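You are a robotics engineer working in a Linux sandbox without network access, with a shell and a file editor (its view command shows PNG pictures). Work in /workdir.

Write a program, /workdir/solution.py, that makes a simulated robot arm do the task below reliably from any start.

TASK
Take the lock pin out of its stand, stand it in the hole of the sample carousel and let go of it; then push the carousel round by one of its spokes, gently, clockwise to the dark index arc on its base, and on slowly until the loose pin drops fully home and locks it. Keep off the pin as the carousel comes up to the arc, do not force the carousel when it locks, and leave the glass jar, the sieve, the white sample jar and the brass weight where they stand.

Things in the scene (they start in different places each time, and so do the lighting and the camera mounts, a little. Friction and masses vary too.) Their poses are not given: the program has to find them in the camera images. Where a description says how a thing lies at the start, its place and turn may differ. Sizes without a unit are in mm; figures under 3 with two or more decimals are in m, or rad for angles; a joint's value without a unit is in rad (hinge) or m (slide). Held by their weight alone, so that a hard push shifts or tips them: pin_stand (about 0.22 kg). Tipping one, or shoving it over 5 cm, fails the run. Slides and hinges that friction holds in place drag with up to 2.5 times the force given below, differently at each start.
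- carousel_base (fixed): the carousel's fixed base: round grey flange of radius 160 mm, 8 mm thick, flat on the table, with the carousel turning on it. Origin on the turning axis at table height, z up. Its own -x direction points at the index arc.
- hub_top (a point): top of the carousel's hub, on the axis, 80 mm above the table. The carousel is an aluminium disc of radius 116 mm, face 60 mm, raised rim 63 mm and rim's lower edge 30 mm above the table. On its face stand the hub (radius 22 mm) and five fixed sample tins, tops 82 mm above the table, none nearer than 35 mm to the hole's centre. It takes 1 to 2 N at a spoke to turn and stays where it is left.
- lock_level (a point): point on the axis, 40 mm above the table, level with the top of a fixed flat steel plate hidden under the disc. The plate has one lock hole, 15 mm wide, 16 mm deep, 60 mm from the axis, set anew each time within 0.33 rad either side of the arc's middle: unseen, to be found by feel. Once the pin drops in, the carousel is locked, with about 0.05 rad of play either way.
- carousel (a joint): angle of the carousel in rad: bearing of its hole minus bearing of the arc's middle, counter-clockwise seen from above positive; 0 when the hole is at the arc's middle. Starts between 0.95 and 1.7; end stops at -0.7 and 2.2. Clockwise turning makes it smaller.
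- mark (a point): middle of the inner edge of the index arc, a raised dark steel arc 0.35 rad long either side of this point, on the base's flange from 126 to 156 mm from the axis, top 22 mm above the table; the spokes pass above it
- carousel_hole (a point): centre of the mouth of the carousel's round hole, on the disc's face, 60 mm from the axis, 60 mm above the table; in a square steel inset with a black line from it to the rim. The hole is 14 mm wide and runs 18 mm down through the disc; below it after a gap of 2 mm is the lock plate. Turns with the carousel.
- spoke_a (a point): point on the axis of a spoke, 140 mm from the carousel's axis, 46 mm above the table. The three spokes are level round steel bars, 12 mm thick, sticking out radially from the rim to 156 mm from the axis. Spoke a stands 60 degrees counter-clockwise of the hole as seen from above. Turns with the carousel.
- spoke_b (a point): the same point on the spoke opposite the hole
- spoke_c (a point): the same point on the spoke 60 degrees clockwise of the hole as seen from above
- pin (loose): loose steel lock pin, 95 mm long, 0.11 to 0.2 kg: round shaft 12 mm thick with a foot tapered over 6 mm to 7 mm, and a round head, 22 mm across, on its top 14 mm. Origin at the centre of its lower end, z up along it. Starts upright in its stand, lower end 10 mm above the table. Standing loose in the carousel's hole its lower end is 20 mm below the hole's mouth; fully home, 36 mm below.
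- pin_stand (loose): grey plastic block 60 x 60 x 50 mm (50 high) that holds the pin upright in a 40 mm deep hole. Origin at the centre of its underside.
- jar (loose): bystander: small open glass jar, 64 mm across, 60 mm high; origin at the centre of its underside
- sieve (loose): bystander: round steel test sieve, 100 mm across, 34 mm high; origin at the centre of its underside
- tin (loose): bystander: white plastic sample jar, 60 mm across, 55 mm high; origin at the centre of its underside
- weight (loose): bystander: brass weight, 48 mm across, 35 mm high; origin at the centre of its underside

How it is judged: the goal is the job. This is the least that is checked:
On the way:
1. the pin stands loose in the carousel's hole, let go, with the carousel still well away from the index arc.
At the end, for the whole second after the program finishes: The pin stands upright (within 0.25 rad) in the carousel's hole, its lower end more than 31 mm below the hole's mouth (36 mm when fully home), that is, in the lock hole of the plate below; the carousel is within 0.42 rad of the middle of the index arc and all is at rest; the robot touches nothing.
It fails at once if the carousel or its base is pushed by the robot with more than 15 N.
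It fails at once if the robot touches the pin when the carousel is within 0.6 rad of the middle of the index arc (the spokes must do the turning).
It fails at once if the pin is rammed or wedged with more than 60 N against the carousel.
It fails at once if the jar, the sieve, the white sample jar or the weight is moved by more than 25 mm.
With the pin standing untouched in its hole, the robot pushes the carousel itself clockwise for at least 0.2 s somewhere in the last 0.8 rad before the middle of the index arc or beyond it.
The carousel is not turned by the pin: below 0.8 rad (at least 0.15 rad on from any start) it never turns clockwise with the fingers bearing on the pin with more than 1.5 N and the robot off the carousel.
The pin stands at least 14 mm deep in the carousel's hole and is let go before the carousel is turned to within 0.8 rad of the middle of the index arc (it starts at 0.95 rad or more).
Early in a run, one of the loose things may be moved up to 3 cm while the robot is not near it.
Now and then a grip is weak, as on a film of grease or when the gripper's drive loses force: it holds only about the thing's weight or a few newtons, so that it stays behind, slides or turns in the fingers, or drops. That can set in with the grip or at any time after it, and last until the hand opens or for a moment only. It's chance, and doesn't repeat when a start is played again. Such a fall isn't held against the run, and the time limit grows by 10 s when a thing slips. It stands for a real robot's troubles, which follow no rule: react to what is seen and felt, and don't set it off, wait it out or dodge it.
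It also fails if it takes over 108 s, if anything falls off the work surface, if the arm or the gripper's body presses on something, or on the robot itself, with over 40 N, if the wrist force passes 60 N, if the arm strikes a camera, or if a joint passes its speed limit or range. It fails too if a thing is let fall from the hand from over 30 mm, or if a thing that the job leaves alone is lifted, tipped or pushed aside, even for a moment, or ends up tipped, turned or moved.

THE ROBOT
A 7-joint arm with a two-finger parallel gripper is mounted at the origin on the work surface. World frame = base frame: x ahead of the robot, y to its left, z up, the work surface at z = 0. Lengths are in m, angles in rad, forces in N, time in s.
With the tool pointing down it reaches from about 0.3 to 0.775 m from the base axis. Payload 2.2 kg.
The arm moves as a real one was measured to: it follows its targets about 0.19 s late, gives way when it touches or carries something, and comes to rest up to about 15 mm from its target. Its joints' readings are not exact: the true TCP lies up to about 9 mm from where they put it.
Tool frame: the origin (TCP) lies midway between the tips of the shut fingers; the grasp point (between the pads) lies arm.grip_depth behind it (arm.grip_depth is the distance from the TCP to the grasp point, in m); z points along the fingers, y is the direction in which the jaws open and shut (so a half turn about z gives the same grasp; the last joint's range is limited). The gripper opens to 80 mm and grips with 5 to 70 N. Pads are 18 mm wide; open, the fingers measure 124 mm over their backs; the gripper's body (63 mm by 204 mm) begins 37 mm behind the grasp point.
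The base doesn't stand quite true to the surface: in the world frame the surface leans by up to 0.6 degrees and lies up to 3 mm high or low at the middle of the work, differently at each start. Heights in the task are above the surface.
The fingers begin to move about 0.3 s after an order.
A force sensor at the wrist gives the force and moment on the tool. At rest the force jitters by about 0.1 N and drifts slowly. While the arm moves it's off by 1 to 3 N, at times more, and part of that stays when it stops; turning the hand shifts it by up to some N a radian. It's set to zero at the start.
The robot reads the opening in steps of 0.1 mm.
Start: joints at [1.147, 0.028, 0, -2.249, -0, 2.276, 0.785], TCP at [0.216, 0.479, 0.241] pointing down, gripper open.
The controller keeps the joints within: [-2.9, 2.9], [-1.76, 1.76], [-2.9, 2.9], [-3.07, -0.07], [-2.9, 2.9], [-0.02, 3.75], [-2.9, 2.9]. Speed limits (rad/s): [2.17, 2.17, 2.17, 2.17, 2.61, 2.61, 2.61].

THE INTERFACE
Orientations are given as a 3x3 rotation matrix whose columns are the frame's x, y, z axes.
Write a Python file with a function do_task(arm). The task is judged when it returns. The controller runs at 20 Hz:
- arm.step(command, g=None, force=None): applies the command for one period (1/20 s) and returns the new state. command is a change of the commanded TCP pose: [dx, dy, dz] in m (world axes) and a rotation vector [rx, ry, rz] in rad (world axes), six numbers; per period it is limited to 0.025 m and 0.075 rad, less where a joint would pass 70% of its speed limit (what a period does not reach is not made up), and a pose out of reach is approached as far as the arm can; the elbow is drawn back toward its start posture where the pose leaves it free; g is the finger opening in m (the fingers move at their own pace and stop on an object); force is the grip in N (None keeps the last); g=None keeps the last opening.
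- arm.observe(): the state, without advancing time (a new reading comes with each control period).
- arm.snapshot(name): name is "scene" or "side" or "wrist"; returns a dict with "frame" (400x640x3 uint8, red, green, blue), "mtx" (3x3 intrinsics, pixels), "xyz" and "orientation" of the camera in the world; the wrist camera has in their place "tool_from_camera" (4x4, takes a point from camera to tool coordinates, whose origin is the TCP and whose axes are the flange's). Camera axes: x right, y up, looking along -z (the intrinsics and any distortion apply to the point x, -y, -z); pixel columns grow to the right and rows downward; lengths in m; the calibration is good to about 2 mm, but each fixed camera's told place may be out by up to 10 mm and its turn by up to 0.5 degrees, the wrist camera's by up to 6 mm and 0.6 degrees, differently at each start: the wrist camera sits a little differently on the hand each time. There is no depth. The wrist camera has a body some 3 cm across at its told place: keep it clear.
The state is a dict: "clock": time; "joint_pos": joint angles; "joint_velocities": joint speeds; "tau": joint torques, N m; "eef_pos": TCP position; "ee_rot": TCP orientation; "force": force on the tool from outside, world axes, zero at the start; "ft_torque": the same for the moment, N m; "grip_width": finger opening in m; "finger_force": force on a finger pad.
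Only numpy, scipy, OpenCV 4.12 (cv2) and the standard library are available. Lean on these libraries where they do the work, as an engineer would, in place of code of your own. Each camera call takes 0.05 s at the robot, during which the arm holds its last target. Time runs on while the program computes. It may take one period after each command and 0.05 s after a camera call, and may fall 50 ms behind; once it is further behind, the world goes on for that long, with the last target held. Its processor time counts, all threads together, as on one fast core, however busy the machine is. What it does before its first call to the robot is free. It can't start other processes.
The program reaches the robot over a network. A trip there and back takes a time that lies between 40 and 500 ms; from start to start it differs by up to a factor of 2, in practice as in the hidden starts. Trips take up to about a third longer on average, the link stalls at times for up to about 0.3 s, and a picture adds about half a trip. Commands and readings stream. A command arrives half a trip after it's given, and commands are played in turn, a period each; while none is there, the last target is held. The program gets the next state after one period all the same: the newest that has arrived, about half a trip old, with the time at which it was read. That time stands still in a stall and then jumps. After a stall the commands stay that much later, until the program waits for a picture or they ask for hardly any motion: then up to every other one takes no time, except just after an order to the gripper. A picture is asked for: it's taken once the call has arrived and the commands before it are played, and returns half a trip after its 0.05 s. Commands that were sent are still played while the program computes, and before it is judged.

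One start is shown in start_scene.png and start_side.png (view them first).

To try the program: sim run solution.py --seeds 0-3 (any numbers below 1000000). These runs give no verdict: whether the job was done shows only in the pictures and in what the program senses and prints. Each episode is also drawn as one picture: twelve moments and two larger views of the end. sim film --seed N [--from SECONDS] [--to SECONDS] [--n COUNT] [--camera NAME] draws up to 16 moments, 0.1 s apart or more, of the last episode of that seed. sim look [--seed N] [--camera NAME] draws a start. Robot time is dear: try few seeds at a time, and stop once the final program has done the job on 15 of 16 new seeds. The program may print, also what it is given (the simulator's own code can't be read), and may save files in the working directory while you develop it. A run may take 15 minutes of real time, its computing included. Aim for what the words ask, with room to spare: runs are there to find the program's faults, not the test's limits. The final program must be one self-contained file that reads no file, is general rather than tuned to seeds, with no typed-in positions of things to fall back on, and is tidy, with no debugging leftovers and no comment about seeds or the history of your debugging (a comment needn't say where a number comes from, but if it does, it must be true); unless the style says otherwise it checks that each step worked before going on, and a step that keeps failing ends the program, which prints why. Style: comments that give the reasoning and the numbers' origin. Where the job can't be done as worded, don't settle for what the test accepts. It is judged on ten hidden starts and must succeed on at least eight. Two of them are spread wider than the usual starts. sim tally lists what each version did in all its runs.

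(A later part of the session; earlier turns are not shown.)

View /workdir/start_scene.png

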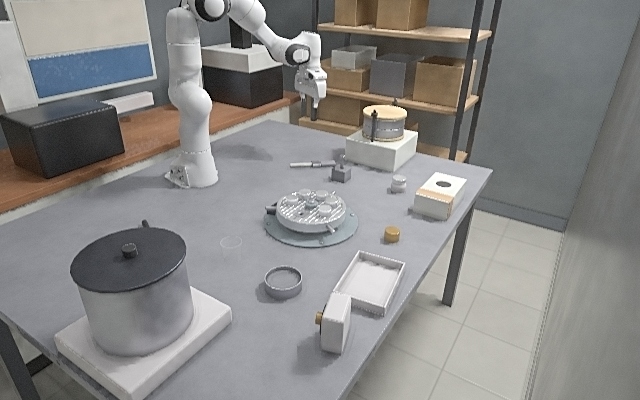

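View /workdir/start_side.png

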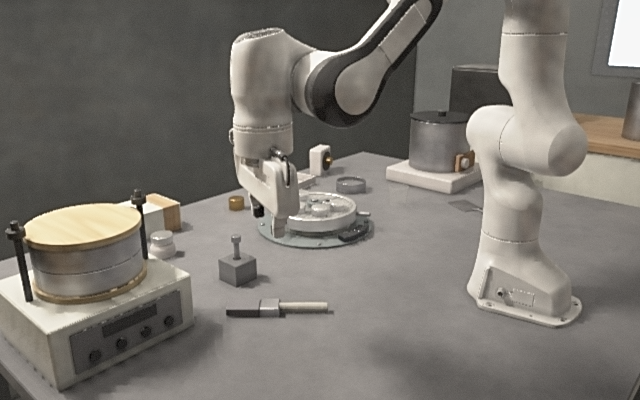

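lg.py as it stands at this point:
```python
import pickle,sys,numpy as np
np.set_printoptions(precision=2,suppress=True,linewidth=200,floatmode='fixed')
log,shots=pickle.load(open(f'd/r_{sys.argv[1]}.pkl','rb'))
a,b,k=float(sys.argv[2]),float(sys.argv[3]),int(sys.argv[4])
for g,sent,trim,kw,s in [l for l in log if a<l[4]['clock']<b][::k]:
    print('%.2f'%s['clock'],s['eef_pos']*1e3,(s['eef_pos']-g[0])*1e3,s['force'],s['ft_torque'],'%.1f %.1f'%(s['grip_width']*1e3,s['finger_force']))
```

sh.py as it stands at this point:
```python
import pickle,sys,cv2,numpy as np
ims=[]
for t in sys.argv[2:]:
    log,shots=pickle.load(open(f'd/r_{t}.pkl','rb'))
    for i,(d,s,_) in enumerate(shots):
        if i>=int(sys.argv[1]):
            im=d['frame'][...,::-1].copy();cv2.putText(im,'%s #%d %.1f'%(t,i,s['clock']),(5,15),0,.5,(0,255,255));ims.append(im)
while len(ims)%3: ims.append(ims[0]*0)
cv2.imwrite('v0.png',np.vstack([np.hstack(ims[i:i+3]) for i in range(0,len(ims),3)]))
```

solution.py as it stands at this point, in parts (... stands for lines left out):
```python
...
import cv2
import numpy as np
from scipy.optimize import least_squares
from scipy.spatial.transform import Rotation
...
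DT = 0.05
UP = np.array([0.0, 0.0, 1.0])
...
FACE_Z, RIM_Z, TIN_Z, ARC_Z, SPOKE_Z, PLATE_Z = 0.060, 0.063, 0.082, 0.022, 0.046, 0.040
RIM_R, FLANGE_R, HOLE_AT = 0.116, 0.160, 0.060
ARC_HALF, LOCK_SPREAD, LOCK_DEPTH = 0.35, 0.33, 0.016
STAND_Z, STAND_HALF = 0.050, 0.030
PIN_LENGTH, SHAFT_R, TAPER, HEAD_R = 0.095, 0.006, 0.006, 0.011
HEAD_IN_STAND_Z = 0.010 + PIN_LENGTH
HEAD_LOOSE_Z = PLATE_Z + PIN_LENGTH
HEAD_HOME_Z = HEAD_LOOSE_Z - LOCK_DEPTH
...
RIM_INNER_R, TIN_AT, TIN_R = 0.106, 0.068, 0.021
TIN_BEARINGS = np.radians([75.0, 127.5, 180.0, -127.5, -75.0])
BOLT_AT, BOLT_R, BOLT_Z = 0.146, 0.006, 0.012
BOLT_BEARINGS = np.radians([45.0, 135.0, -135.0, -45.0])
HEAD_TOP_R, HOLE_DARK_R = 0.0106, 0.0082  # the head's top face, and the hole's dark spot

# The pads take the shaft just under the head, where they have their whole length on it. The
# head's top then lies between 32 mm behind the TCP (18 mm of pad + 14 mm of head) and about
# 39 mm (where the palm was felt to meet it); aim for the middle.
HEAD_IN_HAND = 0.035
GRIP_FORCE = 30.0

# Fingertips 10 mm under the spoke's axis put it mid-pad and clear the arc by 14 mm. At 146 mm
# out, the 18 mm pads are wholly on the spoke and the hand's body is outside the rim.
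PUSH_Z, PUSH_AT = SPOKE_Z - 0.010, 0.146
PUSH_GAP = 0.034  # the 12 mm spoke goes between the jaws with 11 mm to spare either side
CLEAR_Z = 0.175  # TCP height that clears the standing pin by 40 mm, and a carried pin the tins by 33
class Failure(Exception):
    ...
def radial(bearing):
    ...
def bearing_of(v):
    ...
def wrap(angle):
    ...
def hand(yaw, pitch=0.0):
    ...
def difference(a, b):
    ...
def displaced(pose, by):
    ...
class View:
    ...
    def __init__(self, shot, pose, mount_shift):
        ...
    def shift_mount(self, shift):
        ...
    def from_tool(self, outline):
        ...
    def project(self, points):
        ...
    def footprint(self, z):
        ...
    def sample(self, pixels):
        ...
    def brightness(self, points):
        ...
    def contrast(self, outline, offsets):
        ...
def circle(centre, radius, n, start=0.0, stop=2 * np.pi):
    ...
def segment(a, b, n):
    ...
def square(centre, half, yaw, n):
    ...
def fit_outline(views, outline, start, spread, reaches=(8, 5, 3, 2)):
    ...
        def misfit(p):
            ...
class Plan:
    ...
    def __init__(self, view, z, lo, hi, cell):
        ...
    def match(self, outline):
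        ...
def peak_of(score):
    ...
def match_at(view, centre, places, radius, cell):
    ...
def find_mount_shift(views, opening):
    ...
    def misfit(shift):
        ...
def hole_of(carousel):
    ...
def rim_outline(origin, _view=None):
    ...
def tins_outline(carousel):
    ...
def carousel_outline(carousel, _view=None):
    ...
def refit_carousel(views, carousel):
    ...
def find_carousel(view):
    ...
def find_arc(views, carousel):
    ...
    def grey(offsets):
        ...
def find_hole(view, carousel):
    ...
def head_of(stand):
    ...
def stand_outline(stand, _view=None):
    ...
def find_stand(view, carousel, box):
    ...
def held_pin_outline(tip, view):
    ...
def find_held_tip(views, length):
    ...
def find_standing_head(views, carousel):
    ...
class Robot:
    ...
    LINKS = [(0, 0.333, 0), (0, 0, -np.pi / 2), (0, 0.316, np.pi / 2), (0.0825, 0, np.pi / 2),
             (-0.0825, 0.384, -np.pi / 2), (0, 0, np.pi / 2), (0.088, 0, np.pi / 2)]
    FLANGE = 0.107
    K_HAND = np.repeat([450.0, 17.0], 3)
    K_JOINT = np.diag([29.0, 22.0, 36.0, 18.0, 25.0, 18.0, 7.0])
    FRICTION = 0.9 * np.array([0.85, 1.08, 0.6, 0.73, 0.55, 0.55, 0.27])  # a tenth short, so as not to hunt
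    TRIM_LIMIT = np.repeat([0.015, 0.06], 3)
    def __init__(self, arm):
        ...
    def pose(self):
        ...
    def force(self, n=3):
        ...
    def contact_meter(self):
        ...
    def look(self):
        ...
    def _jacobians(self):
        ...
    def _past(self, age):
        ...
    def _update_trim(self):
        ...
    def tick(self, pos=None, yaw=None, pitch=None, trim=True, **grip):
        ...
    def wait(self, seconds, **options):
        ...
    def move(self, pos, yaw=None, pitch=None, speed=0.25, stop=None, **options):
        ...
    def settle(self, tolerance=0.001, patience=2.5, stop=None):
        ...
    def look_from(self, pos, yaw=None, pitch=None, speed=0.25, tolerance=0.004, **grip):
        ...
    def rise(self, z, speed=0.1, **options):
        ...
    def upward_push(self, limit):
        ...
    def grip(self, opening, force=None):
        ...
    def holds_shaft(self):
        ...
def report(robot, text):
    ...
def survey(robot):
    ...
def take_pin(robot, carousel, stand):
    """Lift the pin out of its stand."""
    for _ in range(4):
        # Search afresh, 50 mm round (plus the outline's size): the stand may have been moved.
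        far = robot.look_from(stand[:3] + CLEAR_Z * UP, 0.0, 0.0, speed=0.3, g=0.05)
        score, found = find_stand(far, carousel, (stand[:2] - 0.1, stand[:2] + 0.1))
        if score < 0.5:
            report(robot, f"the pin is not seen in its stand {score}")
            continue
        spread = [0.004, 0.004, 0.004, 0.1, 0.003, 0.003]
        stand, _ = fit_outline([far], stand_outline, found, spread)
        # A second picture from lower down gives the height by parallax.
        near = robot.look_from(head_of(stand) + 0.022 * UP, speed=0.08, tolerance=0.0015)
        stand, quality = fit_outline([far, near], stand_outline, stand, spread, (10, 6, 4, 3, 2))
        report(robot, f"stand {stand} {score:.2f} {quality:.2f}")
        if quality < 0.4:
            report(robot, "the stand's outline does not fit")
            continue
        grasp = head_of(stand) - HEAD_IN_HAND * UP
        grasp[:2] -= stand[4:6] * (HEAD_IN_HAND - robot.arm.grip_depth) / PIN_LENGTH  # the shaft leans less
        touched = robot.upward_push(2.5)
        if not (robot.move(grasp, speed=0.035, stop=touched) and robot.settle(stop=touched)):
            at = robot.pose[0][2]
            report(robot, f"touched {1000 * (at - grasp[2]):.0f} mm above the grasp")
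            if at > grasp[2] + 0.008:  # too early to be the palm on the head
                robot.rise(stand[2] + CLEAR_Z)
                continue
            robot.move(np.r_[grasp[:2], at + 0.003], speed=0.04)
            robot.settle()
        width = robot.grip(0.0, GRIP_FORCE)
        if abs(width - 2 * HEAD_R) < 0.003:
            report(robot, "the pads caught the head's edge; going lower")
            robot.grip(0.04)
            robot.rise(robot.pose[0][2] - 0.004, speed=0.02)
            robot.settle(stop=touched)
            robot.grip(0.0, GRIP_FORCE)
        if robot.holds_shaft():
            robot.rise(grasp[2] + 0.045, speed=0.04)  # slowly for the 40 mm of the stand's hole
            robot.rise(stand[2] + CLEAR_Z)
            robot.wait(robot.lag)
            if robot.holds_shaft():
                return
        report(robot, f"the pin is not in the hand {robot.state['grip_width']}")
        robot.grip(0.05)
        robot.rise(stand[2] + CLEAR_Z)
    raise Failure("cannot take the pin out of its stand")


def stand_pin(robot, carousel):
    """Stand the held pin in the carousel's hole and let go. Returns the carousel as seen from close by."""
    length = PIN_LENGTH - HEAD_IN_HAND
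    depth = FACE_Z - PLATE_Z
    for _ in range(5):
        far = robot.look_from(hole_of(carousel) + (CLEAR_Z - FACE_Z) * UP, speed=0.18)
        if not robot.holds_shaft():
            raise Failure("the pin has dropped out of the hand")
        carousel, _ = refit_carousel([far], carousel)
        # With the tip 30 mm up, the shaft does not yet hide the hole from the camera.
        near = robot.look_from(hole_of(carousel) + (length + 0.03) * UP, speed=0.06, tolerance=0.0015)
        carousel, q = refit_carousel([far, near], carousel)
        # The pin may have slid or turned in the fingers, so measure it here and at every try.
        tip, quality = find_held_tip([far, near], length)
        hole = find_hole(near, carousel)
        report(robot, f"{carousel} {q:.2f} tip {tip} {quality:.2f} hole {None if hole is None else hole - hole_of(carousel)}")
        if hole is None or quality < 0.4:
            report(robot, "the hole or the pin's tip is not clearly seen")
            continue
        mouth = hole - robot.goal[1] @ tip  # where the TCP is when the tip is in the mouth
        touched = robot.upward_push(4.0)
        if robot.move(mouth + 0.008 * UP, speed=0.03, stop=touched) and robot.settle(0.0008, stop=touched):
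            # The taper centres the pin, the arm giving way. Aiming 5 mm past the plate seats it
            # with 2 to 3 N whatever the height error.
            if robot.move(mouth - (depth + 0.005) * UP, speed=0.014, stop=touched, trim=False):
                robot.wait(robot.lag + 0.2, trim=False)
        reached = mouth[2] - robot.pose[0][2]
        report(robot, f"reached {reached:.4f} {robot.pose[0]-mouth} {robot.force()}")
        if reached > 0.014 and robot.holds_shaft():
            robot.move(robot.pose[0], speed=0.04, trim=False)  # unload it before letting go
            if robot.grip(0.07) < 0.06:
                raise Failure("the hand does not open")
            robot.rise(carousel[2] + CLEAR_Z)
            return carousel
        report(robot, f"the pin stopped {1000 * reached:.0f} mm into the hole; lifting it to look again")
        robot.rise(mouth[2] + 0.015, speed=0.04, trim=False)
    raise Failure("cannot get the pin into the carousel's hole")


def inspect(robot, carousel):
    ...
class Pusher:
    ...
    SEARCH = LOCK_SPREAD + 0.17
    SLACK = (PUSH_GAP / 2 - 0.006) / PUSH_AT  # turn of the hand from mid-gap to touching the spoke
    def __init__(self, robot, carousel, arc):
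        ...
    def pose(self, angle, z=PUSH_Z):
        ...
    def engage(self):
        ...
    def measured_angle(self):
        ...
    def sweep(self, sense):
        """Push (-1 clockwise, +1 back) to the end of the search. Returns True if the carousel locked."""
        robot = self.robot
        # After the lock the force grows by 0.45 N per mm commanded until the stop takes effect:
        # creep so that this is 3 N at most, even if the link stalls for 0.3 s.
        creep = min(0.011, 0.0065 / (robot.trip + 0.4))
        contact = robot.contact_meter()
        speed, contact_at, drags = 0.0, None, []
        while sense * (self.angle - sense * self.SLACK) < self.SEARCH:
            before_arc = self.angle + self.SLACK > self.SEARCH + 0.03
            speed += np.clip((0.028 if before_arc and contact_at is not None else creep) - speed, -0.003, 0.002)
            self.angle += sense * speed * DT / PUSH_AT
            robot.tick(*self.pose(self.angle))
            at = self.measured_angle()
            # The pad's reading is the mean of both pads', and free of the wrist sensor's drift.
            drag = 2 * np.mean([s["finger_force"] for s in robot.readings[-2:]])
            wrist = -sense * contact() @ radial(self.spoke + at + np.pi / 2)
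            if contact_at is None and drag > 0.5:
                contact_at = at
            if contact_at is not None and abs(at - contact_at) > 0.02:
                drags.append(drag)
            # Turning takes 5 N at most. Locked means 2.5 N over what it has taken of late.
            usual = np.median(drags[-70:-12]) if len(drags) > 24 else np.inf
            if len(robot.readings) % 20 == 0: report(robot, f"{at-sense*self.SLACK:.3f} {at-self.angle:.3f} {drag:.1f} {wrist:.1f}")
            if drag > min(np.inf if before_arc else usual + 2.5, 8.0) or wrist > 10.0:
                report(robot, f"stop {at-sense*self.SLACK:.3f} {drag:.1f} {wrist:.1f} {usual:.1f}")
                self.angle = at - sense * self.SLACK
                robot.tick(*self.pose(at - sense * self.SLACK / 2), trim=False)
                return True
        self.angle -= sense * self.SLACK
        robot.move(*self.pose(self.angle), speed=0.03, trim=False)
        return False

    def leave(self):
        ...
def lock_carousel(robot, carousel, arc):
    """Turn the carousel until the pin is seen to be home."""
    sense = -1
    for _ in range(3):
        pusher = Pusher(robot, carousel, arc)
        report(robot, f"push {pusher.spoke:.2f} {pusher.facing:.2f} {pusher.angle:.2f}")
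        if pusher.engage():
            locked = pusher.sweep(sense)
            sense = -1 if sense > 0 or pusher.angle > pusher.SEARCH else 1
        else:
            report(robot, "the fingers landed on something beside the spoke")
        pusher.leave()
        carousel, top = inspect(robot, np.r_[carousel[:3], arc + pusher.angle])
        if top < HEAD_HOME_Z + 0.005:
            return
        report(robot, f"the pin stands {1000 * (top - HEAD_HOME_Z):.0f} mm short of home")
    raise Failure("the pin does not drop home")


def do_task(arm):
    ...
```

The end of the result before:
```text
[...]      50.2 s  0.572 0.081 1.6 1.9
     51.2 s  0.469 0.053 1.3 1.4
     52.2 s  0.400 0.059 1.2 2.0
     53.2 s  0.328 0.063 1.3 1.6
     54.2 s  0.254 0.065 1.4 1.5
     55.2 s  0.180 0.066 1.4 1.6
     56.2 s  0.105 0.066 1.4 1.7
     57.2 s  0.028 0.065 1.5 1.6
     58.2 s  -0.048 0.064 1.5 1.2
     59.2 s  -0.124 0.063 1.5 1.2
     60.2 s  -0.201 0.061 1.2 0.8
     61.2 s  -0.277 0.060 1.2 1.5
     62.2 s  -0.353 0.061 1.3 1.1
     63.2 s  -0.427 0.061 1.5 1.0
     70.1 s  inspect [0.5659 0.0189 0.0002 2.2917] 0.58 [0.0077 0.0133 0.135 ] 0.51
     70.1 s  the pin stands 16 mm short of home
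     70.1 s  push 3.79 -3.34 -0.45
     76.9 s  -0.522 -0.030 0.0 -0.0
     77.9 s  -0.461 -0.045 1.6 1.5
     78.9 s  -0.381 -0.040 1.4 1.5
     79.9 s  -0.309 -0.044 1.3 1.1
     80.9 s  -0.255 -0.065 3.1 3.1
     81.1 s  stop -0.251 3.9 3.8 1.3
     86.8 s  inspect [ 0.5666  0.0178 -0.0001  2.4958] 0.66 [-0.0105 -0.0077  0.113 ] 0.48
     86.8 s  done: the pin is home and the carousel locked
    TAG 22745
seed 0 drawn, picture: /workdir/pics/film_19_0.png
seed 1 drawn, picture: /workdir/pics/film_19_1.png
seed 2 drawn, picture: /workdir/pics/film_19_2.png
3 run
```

```bash
cd /workdir; cat > pl.py <<'E'
import pickle,sys,numpy as np,cv2
rows=[]
for a in sys.argv[1:]:
    t,t0,t1=a.split(',');t0=float(t0);t1=float(t1)
    log,shots=pickle.load(open(f'd/r_{t}.pkl','rb'))
    S=[l[4] for l in log if t0<l[4]['clock']<t1];im=np.full((320,1600,3),255,np.uint8)
    for y in range(8): cv2.line(im,(0,300-40*y),(1600,300-40*y),(220,)*3);cv2.putText(im,str(y),(0,300-40*y),0,.4,0)
    for x in range(int(t0)+1,int(t1)+1): X=int((x-t0)/(t1-t0)*1600);cv2.line(im,(X,0),(X,300),(220,)*3);cv2.putText(im,str(x),(X,315),0,.4,0)
    cv2.polylines(im,[np.array([[(s['clock']-t0)/(t1-t0)*1600,300-80*s['finger_force']] for s in S]).astype(np.int32)],False,(0,0,255));cv2.putText(im,t,(30,15),0,.5,0);rows.append(im)
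cv2.imwrite('v0.png',np.vstack(rows))
E
python3 pl.py 22745,50,65 22745,76,83 58222,48,59 70556,50,63; python3 lg.py 22745 30 34.5 2; sim film --seed 2 --from 59.5 --to 63 --n 12 --camera side
```

View /workdir/v0.png

View /workdir/pics/film_19_2.png

```text
30.02 [520.36 -21.48 126.19] [0.15 0.55 3.02] [-1.95 -1.41 -1.65] [ 0.01 -0.05 -0.03] 11.2 29.9
30.12 [520.44 -21.38 126.14] [0.24 0.65 4.35] [-1.73 -1.35 -1.58] [-0.01 -0.05 -0.02] 11.2 29.9
30.23 [520.45 -21.35 125.61] [0.24 0.68 5.18] [-1.87 -0.87 -1.52] [ 0.01 -0.05 -0.02] 11.2 29.9
30.32 [520.37 -21.30 124.48] [0.17 0.73 5.43] [-1.52 -1.16 -1.39] [ 0.01 -0.05 -0.03] 11.2 29.9
30.43 [520.28 -21.34 123.00] [0.07 0.69 5.33] [-1.58 -1.07 -1.49] [-0.00 -0.05 -0.01] 11.2 29.9
30.52 [520.24 -21.40 121.44] [0.03 0.63 5.14] [-1.84 -1.08 -1.92] [ 0.02 -0.03 -0.02] 11.2 29.9
30.62 [520.24 -21.45 119.93] [0.04 0.58 5.00] [-1.82 -1.16 -1.63] [ 0.01 -0.03 -0.03] 11.2 29.9
30.73 [520.25 -21.51 118.49] [0.04 0.52 4.94] [-1.50 -1.10 -1.72] [ 0.01 -0.03 -0.03] 11.2 29.9
30.82 [520.26 -21.53 117.12] [0.05 0.50 4.95] [-1.54 -1.20 -1.63] [ 0.00 -0.04 -0.02] 11.2 29.9
30.93 [520.28 -21.58 115.79] [0.08 0.45 4.99] [-1.52 -1.46 -1.55] [-0.01 -0.05 -0.02] 11.2 29.9
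31.02 [520.30 -21.66 114.47] [0.09 0.37 5.05] [-1.69 -1.52 -1.73] [ 0.00 -0.04 -0.03] 11.2 29.9
31.12 [520.28 -21.70 113.10] [0.07 0.33 5.05] [-1.59 -1.34 -1.96] [-0.01 -0.04 -0.02] 11.2 29.9
31.23 [520.28 -21.71 111.74] [0.07 0.32 5.07] [-1.32 -1.43 -1.85] [ 0.00 -0.04 -0.03] 11.2 29.9
31.32 [520.27 -21.69 110.36] [0.06 0.34 5.06] [-1.19 -1.32 -1.67] [ 0.00 -0.04 -0.02] 11.2 29.9
31.43 [520.27 -21.67 108.99] [0.06 0.36 5.07] [-1.36 -1.00 -1.49] [ 0.01 -0.04 -0.02] 11.2 29.9
31.52 [520.25 -21.65 107.61] [0.04 0.38 5.06] [-1.28 -0.73 -1.94] [ 0.00 -0.05 -0.02] 11.2 29.9
31.62 [520.24 -21.65 106.26] [0.03 0.38 5.08] [-1.29 -1.05 -1.89] [ 0.00 -0.04 -0.02] 11.2 29.9
31.73 [520.23 -21.65 104.90] [0.03 0.38 5.10] [-1.48 -0.91 -1.43] [-0.02 -0.05 -0.01] 11.2 29.9
31.82 [520.24 -21.67 103.58] [0.04 0.36 5.15] [-1.19 -0.92 -1.77] [ 0.01 -0.05 -0.03] 11.2 29.9
31.93 [520.25 -21.66 102.27] [0.05 0.37 5.23] [-2.19 -0.57  3.49] [ 0.07  0.12 -0.02] 11.2 29.9
32.02 [520.54 -21.65 102.35] [0.34 0.38 6.68] [-2.31 -0.80  0.43] [ 0.01  0.09 -0.01] 11.2 29.9
32.12 [520.63 -21.65 102.34] [0.43 0.38 7.95] [-2.45 -1.02  1.08] [ 0.02  0.15 -0.01] 11.2 29.9
32.23 [520.77 -21.67 102.30] [0.57 0.36 8.60] [-2.63 -0.90  2.09] [ 0.02  0.21 -0.04] 11.2 29.9
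32.33 [520.94 -21.67 102.26] [0.73 0.36 8.65] [-2.71 -0.79  2.99] [ 0.02  0.29 -0.02] 11.2 29.9
32.42 [521.06 -21.68 102.23] [0.86 0.35 8.62] [-2.95 -0.96  3.42] [ 0.00  0.33 -0.03] 11.2 29.9
32.48 [521.11 -21.68 102.24] [0.91 0.35 8.63] [-3.15 -0.93  3.64] [ 0.03  0.34 -0.02] 11.2 29.9
32.62 [521.14 -21.70 102.25] [0.94 0.33 8.64] [-3.31 -1.12  3.56] [ 0.01  0.34 -0.02] 11.2 29.9
32.73 [521.14 -21.70 102.24] [0.94 0.33 8.63] [-3.23 -0.98  3.68] [ 0.02  0.35 -0.02] 11.2 29.9
32.83 [521.14 -21.70 102.24] [0.94 0.33 8.63] [-3.23 -1.07  3.56] [ 0.00  0.35 -0.02] 11.2 29.9
32.92 [521.14 -21.69 102.23] [0.84 0.30 7.76] [-3.16 -1.07  3.65] [-0.00  0.36 -0.01] 11.2 29.9
33.02 [521.15 -21.71 102.24] [0.57 0.19 5.18] [-3.29 -1.06  3.66] [ 0.01  0.35 -0.03] 11.2 29.9
33.12 [521.15 -21.72 102.25] [0.22 0.06 1.95] [-3.30 -1.12  3.63] [ 0.00  0.36 -0.04] 11.2 29.9
33.23 [521.15 -21.71 102.28] [ 0.03 -0.00  0.26] [-3.26 -1.12  2.33] [-0.00  0.35 -0.02] 11.2 29.9
33.33 [521.10 -21.72 102.36] [-0.05 -0.02  0.12] [-2.93 -1.11  0.81] [-0.07  0.29 -0.04] 11.2 29.9
33.42 [520.77 -21.69 102.41] [-0.37  0.01  0.17] [-2.43 -1.16 -0.96] [-0.04  0.12 -0.03] 11.2 29.9
33.52 [520.85 -21.66 102.53] [-0.29  0.04  0.29] [-1.96 -1.00 -1.94] [ 0.02 -0.04 -0.04] 11.2 29.9
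33.62 [521.07 -21.64 102.69] [-0.07  0.06  0.44] [-1.83 -1.02 -1.79] [-0.00 -0.05 -0.02] 11.2 29.9
33.73 [521.16 -21.62 102.74] [0.01 0.09 0.50] [-1.84 -1.12 -1.71] [-0.00 -0.05 -0.02] 11.2 29.9
33.83 [521.61 -21.58 103.16] [0.47 0.12 0.92] [-1.90 -0.90 -0.03] [ 0.01 -0.02 -0.02] 16.7 0.0
33.92 [522.47 -21.60 104.10] [1.33 0.10 1.86] [-1.83 -1.27 -0.27] [ 0.02 -0.05 -0.02] 26.1 0.0
34.02 [522.88 -21.58 104.72] [1.74 0.13 2.48] [-1.42 -1.38 -0.21] [-0.01 -0.02 -0.03] 36.0 0.0
34.12 [522.97 -21.55 104.92] [1.83 0.15 2.68] [-1.37 -1.23 -0.06] [ 0.01 -0.03 -0.02] 46.0 0.0
34.23 [522.96 -21.52 104.94] [1.82 0.18 2.70] [-1.40 -1.22 -0.23] [ 0.01 -0.03 -0.01] 56.1 0.0
34.33 [522.95 -21.49 104.93] [1.81 0.21 2.69] [-1.37 -1.22 -0.22] [-0.00 -0.03 -0.01] 65.9 0.0
34.42 [522.95 -21.45 104.92] [1.80 0.25 2.68] [-1.41 -1.30 -0.16] [ 0.02 -0.03 -0.02] 69.5 0.0
34.47 [522.96 -21.43 104.93] [1.82 0.27 2.69] [-1.28 -1.24 -0.26] [-0.01 -0.01 -0.03] 69.8 0.0
picture: /workdir/pics/part_1_2.png
```

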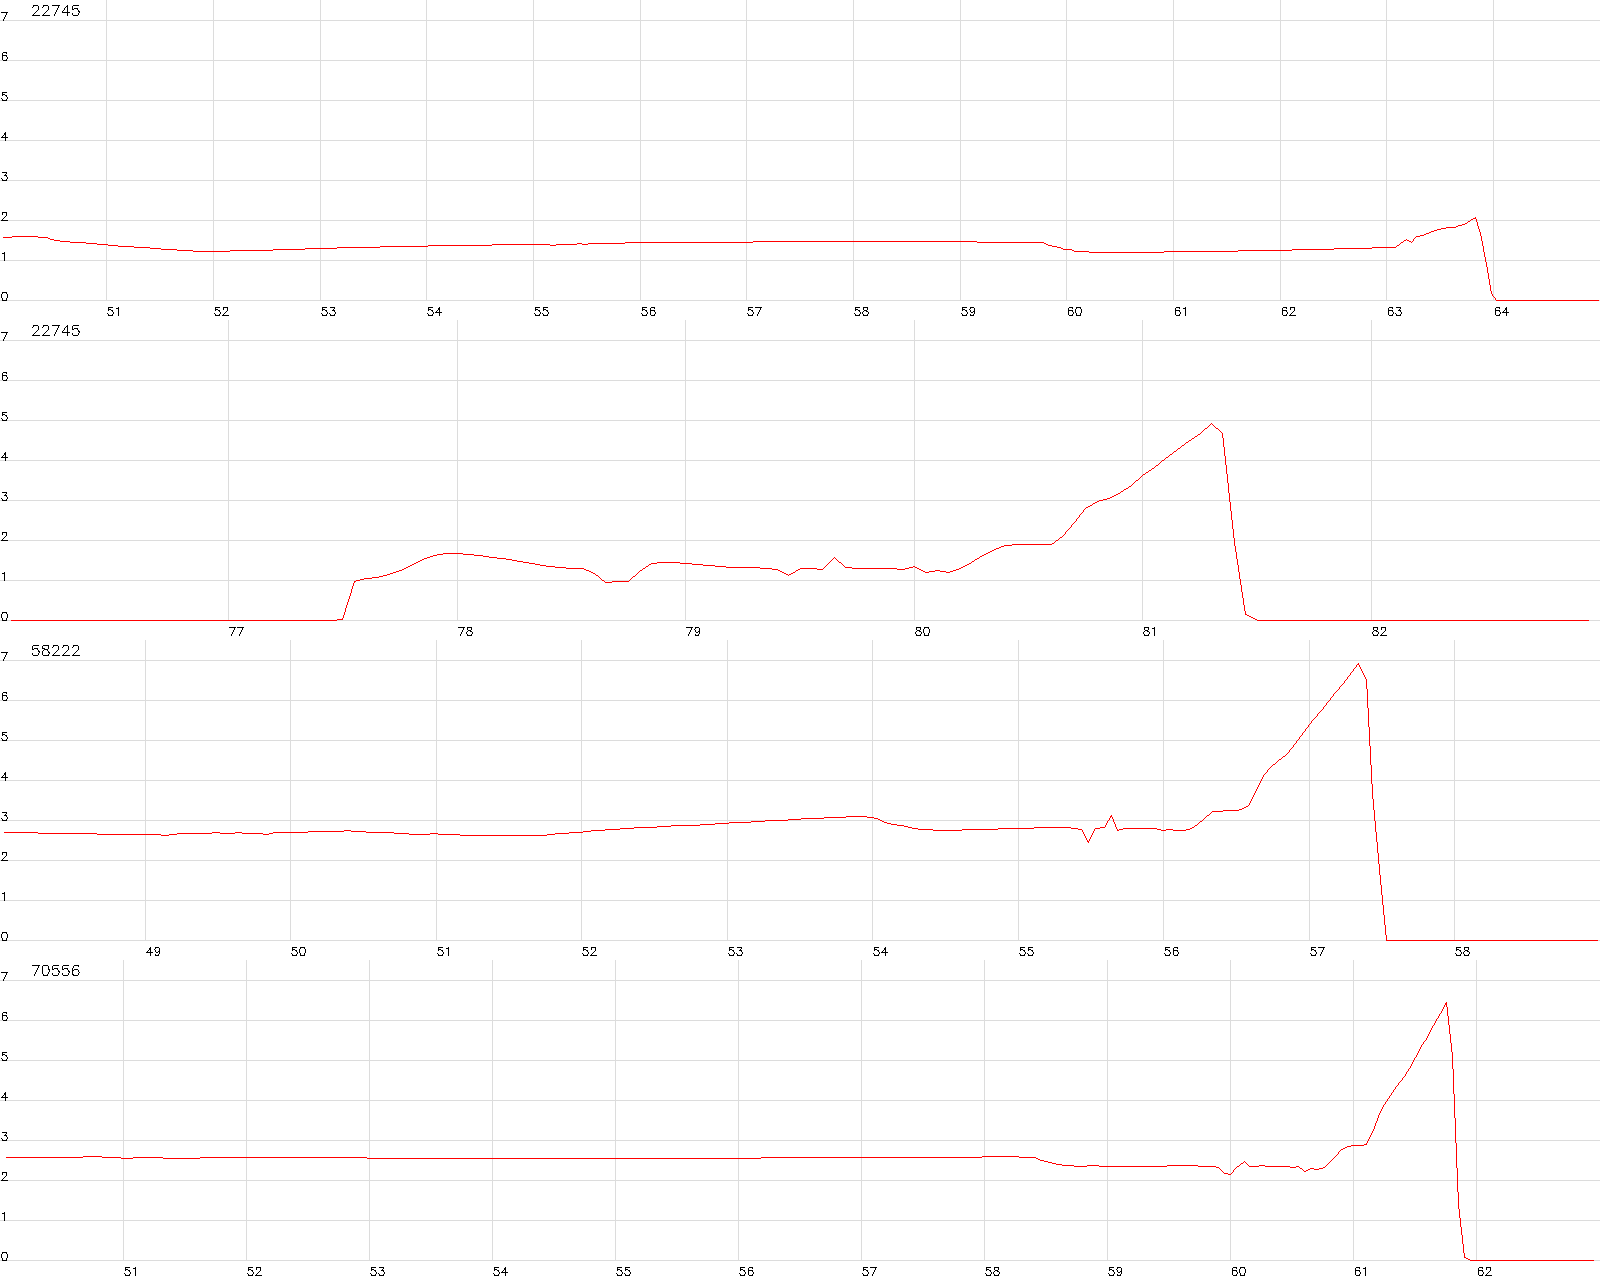

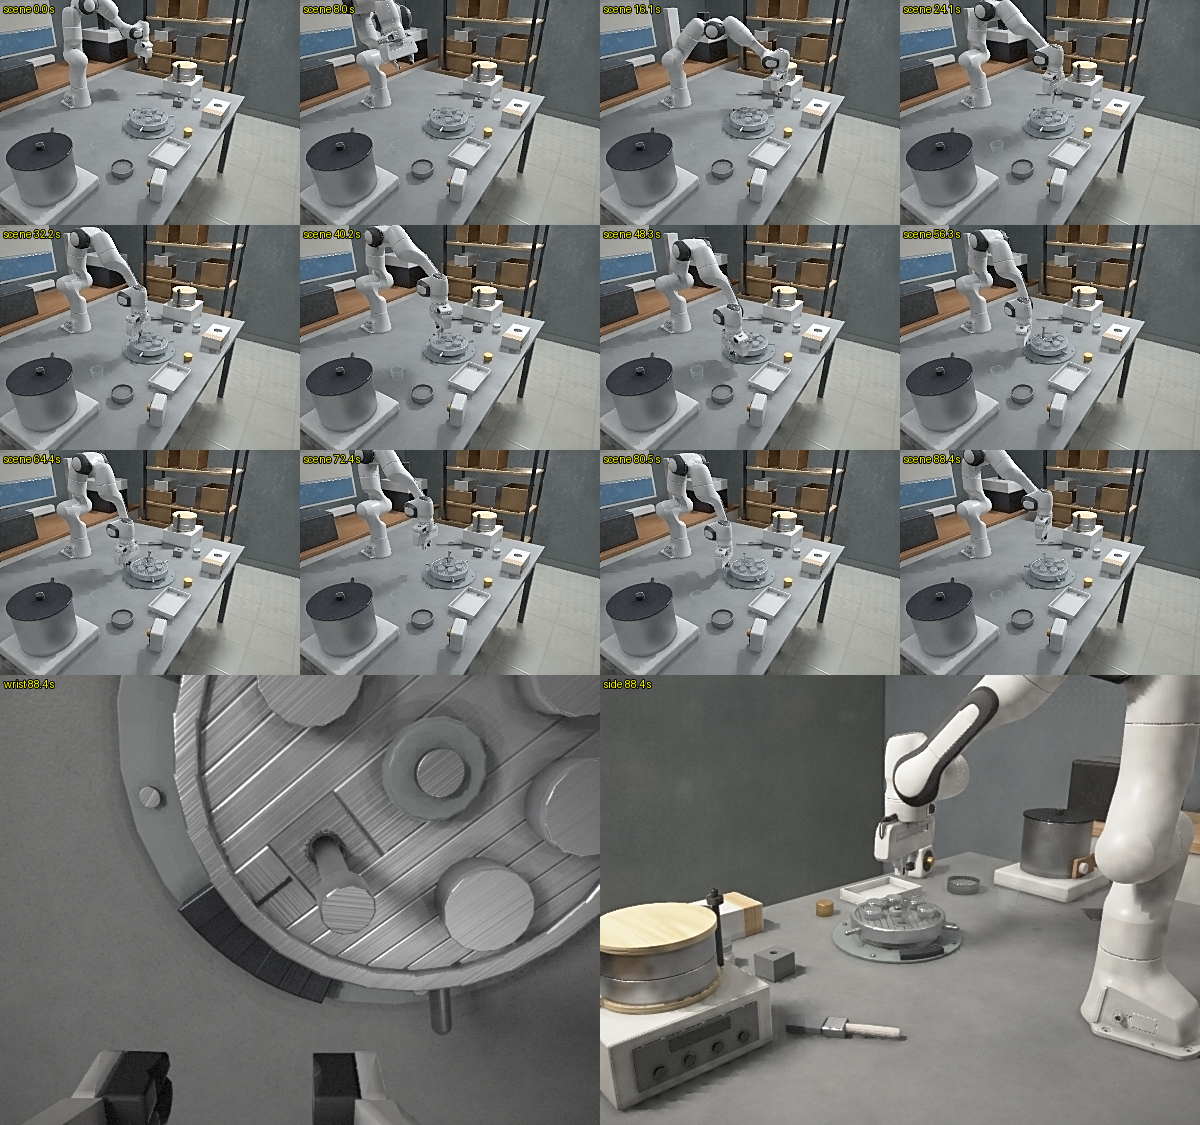

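```bash
cd /workdir; python3 - <<'E'
s=open('solution.py').read()
s=s.replace("HEAD_IN_HAND = 0.035","HEAD_IN_HAND = 0.036")
s=s.replace("far = robot.look_from(stand[:3] + CLEAR_Z * UP, 0.0","far = robot.look_from(stand[:3] + [-0.04, 0.0, CLEAR_Z], 0.0")
s=s.replace("reached > 0.014 and","reached > 0.0125 and").replace("mouth + 0.008 * UP","mouth + 0.01 * UP")
s=s.replace('''            locked = pusher.sweep(sense)
            sense = -1 if sense > 0 or pusher.angle > pusher.SEARCH else 1
''','''            for _ in range(3):
                locked = pusher.sweep(sense)
                sense = -1 if sense > 0 or pusher.angle > pusher.SEARCH else 1
                if locked:
                    break
                report(robot, "passed")
''')
s=s.replace('''            if len(robot.readings) % 20 == 0: report(robot, f"{at-sense*self.SLACK:.3f} {at-self.angle:.3f} {drag:.1f} {wrist:.1f}")\n''','')
open('solution.py','w').write(s)
E
cat solution.py rec.py > run.py; sim run run.py --seeds 2-9 | grep -v drawn
```

```text
seed 2: ran (87.23 s, 1.23 s of it while the program computed)
  peaks (forces smoothed over 0.04 s; joint_speed as a share of its limit): {'wrist_N': 5.57, 'joint_speed': 0.43}
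  printed:
      8.5 s  survey [ 0.0036 -0.0013 -0.0006] [ 0.5695  0.018  -0.0026  3.8805] 0.95 th 1.14 [ 0.6051  0.3591 -0.0026  0.2094  0.002   0.002 ] 1.10
     15.5 s  stand [ 0.6014  0.3582  0.0068  0.1513 -0.0003 -0.0006] 0.78 0.56
     30.0 s  [ 0.565   0.0199 -0.0021  3.8889] 0.59 tip [-0.0008 -0.0013  0.059 ] 0.77 hole [-0.0008  0.0003  0.    ]
     34.8 s  reached 0.0156 [ 0.0013 -0.0003 -0.0156] [-2.6202 -1.5644  3.7327]
     40.3 s  inspect [ 0.5657  0.0186 -0.0012  3.8845] 0.59 [-0.0035 -0.      0.135 ] 0.43
     40.3 s  push 3.79 -3.34 1.14
     64.6 s  stop -0.379 3.8 4.0 1.2
     70.3 s  inspect [0.5664 0.0186 0.0001 2.3821] 0.66 [0.0077 0.0077 0.127 ] 0.53
     70.3 s  the pin stands 8 mm short of home
     70.3 s  push 3.79 -3.34 -0.36
     80.0 s  stop -0.258 3.8 3.7 1.3
     85.6 s  inspect [0.5667 0.0179 0.0002 2.4894] 0.64 [-0.007  -0.0042  0.115 ] 0.45
     85.6 s  done: the pin is home and the carousel locked
    TAG 22745
seed 3: ran (44.68 s, 0.88 s of it while the program computed)
  peaks (forces smoothed over 0.04 s; joint_speed as a share of its limit): {'wrist_N': 4.55, 'joint_speed': 0.3}
  printed:
      9.0 s  survey [-0.0013 -0.0011  0.0023] [ 0.5861 -0.1089 -0.0028  4.7201] 0.91 th 1.50 [ 0.5856  0.3901 -0.0028  0.     -0.002   0.    ] 0.91
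     16.2 s  stand [ 0.5826  0.385   0.0059  0.0556 -0.0016 -0.0001] 0.89 0.64
     31.2 s  [ 0.5808 -0.1062 -0.0014  4.7336] 0.48 tip [-0.0006 -0.001   0.059 ] 0.83 hole [-0.0005 -0.0028  0.    ]
     36.9 s  reached 0.0152 [ 0.0016  0.0009 -0.0152] [-0.8413 -1.2853  3.2604]
     43.1 s  inspect [ 0.5807 -0.1072 -0.0036  4.7265] 0.65 [-0.0007 -0.0182  0.141 ] 0.54
     43.1 s  giving up: the pin stands too high in the carousel's hole
    TAG 15349
seed 4: ran (71.31 s, 1.08 s of it while the program computed)
  peaks (forces smoothed over 0.04 s; joint_speed as a share of its limit): {'wrist_N': 7.75, 'joint_speed': 0.4}
  printed:
      8.7 s  survey [-0.0013 -0.0006 -0.0053] [0.5694 0.1158 0.0017 4.331 ] 0.97 th 1.60 [ 0.4249 -0.279   0.0017  0.2094  0.002   0.    ] 0.95
     13.8 s  stand [ 0.4295 -0.2744  0.0074  0.1614 -0.0006  0.0001] 0.92 0.72
     25.6 s  [0.5669 0.1135 0.0034 4.329 ] 0.49 tip [-0.0003 -0.0005  0.059 ] 0.91 hole [-0.0008 -0.0003  0.    ]
     31.6 s  reached 0.0171 [ 0.0005  0.0007 -0.0171] [-1.115   3.6683  2.9707]
     37.0 s  inspect [0.5668 0.114  0.003  4.3212] 0.62 [-0.0014 -0.      0.135 ] 0.56
     37.0 s  push 3.78 -3.34 1.59
     64.0 s  stop -0.296 4.4 5.5 1.6
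     69.7 s  inspect [0.5683 0.1139 0.0034 2.4576] 0.64 [0.0063 0.0084 0.121 ] 0.54
     69.7 s  done: the pin is home and the carousel locked
    TAG 81678
seed 5: ran (69.19 s, 1.04 s of it while the program computed)
  peaks (forces smoothed over 0.04 s; joint_speed as a share of its limit): {'wrist_N': 7.02, 'joint_speed': 0.43}
  printed:
      9.0 s  survey [-0.0048 -0.0021 -0.0032] [ 0.6023  0.033  -0.0011  3.9049] 0.93 th 0.99 [ 0.5741 -0.3528 -0.0011  0.2094 -0.002   0.002 ] 0.86
     14.9 s  stand [ 0.5699 -0.3487 -0.0025  0.1935 -0.0006  0.0006] 0.86 0.54
     27.6 s  [ 0.598   0.0356 -0.0008  3.9033] 0.56 tip [ 0.0012 -0.0011  0.059 ] 0.85 hole [0. 0. 0.]
     32.5 s  reached 0.0202 [-0.0003 -0.0003 -0.0202] [ 1.7826 -0.7443  1.3448]
     38.0 s  inspect [ 0.5977  0.0353 -0.0011  3.9091] 0.62 [-0.0007 -0.0007  0.139 ] 0.55
     38.0 s  push 3.96 -3.34 0.99
     61.8 s  stop -0.362 4.9 4.8 2.3
     67.6 s  inspect [0.5986 0.035  0.0001 2.565 ] 0.79 [0.0049 0.0091 0.123 ] 0.61
     67.6 s  done: the pin is home and the carousel locked
    TAG 96388
seed 6: ran (71.73 s, 1.03 s of it while the program computed)
  peaks (forces smoothed over 0.04 s; joint_speed as a share of its limit): {'wrist_N': 7.03, 'joint_speed': 0.38}
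  printed:
      8.6 s  survey [-0.0008 -0.0026  0.004 ] [0.595  0.069  0.0003 4.4732] 0.95 th 1.45 [ 0.4244 -0.2753  0.0003  0.8378  0.      0.    ] 1.00
     13.7 s  stand [ 0.4256 -0.2709  0.0064  0.8289  0.0009 -0.0006] 0.92 0.67
     25.7 s  [0.5905 0.0681 0.0029 4.4816] 0.56 tip [ 0.0002 -0.0004  0.059 ] 0.98 hole [-0.0005 -0.0005  0.    ]
     32.6 s  reached 0.0166 [ 0.0011 -0.0005 -0.0166] [ 0.7515 -3.1902  3.2163]
     38.6 s  inspect [0.5914 0.0669 0.0026 4.4774] 0.60 [-0.0014 -0.0014  0.137 ] 0.50
     38.6 s  push 4.07 -3.34 1.45
     64.3 s  stop -0.190 4.6 4.4 2.0
     70.2 s  inspect [0.5927 0.0674 0.0035 2.8467] 0.68 [0.0014 0.0098 0.119 ] 0.56
     70.2 s  done: the pin is home and the carousel locked
    TAG 92184
seed 7: ran (65.05 s, 1.38 s of it while the program computed)
  peaks (forces smoothed over 0.04 s; joint_speed as a share of its limit): {'wrist_N': 6.15, 'joint_speed': 0.26}
  printed:
      8.3 s  survey [-0.0006  0.0011  0.0007] [ 0.5904  0.1311 -0.0004  4.4218] 0.92 th 1.55 [ 0.4906 -0.2734 -0.0004  0.      0.002   0.002 ] 0.95
     14.4 s  stand [ 0.4924 -0.2673  0.0032  0.0026  0.0018  0.0004] 1.01 0.71
     25.0 s  [0.5864 0.1354 0.0023 4.4261] 0.46 tip [0.0015 0.0004 0.059 ] 0.86 hole [0. 0. 0.]
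     28.9 s  reached 0.0113 [ 0.0014 -0.0008 -0.0113] [-0.9469 -2.1452  3.0511]
     28.9 s  the pin stopped 11 mm into the hole; lifting it to look again
     32.7 s  [0.5857 0.1356 0.0026 4.4284] 0.61 tip [0.0016 0.0004 0.059 ] 0.91 hole [ 0.0008 -0.0003  0.    ]
     36.6 s  reached 0.0115 [ 0.0012 -0.0003 -0.0115] [-1.0548 -2.7387  2.3027]
     36.6 s  the pin stopped 12 mm into the hole; lifting it to look again
     40.4 s  [0.5856 0.1357 0.0026 4.4272] 0.61 tip [0.0015 0.0004 0.059 ] 0.88 hole [ 0.0008 -0.0003  0.    ]
     44.8 s  reached 0.0116 [ 0.0013 -0.0005 -0.0116] [-0.9057 -2.6238  2.8159]
     44.8 s  the pin stopped 12 mm into the hole; lifting it to look again
     49.3 s  [0.5862 0.1358 0.0029 4.4244] 0.59 tip [0.0018 0.0004 0.059 ] 0.85 hole [ 0.0008 -0.0005  0.    ]
     53.4 s  reached 0.0119 [ 0.0015  0.0007 -0.0119] [-1.0971 -3.559   3.066 ]
     53.4 s  the pin stopped 12 mm into the hole; lifting it to look again
     57.2 s  [0.5855 0.1357 0.0021 4.4348] 0.61 tip [0.0017 0.0005 0.059 ] 0.94 hole [ 0.0002 -0.0003  0.    ]
     62.5 s  reached 0.0110 [ 0.0015  0.     -0.011 ] [-0.5418 -3.1057  2.7103]
     62.5 s  the pin stopped 11 mm into the hole; lifting it to look again
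     63.6 s  giving up: cannot get the pin into the carousel's hole
    TAG 97978
seed 8: ran (63.53 s, 1.13 s of it while the program computed)
  peaks (forces smoothed over 0.04 s; joint_speed as a share of its limit): {'wrist_N': 7.47, 'joint_speed': 0.29}
  printed:
      8.7 s  survey [0.0004 0.0017 0.0014] [ 0.6226 -0.0116 -0.0017  4.4516] 0.89 th 1.04 [ 0.5453 -0.2428 -0.0017  1.1519  0.      0.    ] 0.94
     14.0 s  stand [ 0.5454 -0.2367  0.0017  1.1564 -0.0001  0.001 ] 0.69 0.68
     25.2 s  [ 0.6176 -0.0077 -0.0001  4.4501] 0.56 tip [0.0017 0.0001 0.059 ] 0.71 hole [ 0.     -0.0003  0.    ]
     29.9 s  reached 0.0186 [ 0.0007  0.0002 -0.0186] [-2.5563  5.6618  1.5956]
     35.3 s  inspect [ 0.6178 -0.0085 -0.0013  4.4433] 0.61 [-0.0007  0.      0.137 ] 0.46
     35.3 s  push -3.92 3.34 1.03
     56.1 s  stop -0.157 5.3 5.1 2.7
     62.0 s  inspect [ 0.6191 -0.0061  0.0002  3.2785] 0.60 [-0.0035  0.0126  0.115 ] 0.49
     62.0 s  done: the pin is home and the carousel locked
    TAG 82955
seed 9: ran (64.41 s, 1.1 s of it while the program computed)
  peaks (forces smoothed over 0.04 s; joint_speed as a share of its limit): {'wrist_N': 5.27, 'joint_speed': 0.28}
  printed:
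      8.5 s  survey [-0.0006 -0.0029  0.0014] [ 0.6061 -0.0292 -0.0007  4.3866] 0.93 th 0.98 [ 0.4913  0.3912 -0.0007  1.3614  0.      0.    ] 1.06
     15.9 s  stand [ 0.4967  0.3729 -0.0042  0.218  -0.0059 -0.0031] 0.62 0.38
     15.9 s  the stand's outline does not fit
     19.3 s  stand [ 0.4869  0.3907  0.0005  1.3692 -0.0008  0.0002] 0.63 0.68
     31.4 s  [ 0.5993 -0.0265 -0.0027  4.4016] 0.51 tip [-0.0007 -0.      0.059 ] 0.80 hole [-0.0025 -0.0028  0.    ]
     36.2 s  reached 0.0154 [ 0.0009  0.0008 -0.0154] [-3.8318 -1.9392  2.6402]
     41.7 s  inspect [ 0.6    -0.0291 -0.0012  4.385 ] 0.59 [-0.0021  0.      0.137 ] 0.51
     41.7 s  push -3.92 3.34 0.98
     57.0 s  stop 0.204 4.2 3.9 1.6
     62.8 s  inspect [ 0.6011 -0.0284 -0.0008  3.6328] 0.67 [-0.0077  0.0105  0.115 ] 0.50
     62.8 s  done: the pin is home and the carousel locked
    TAG 55909
8 run
```

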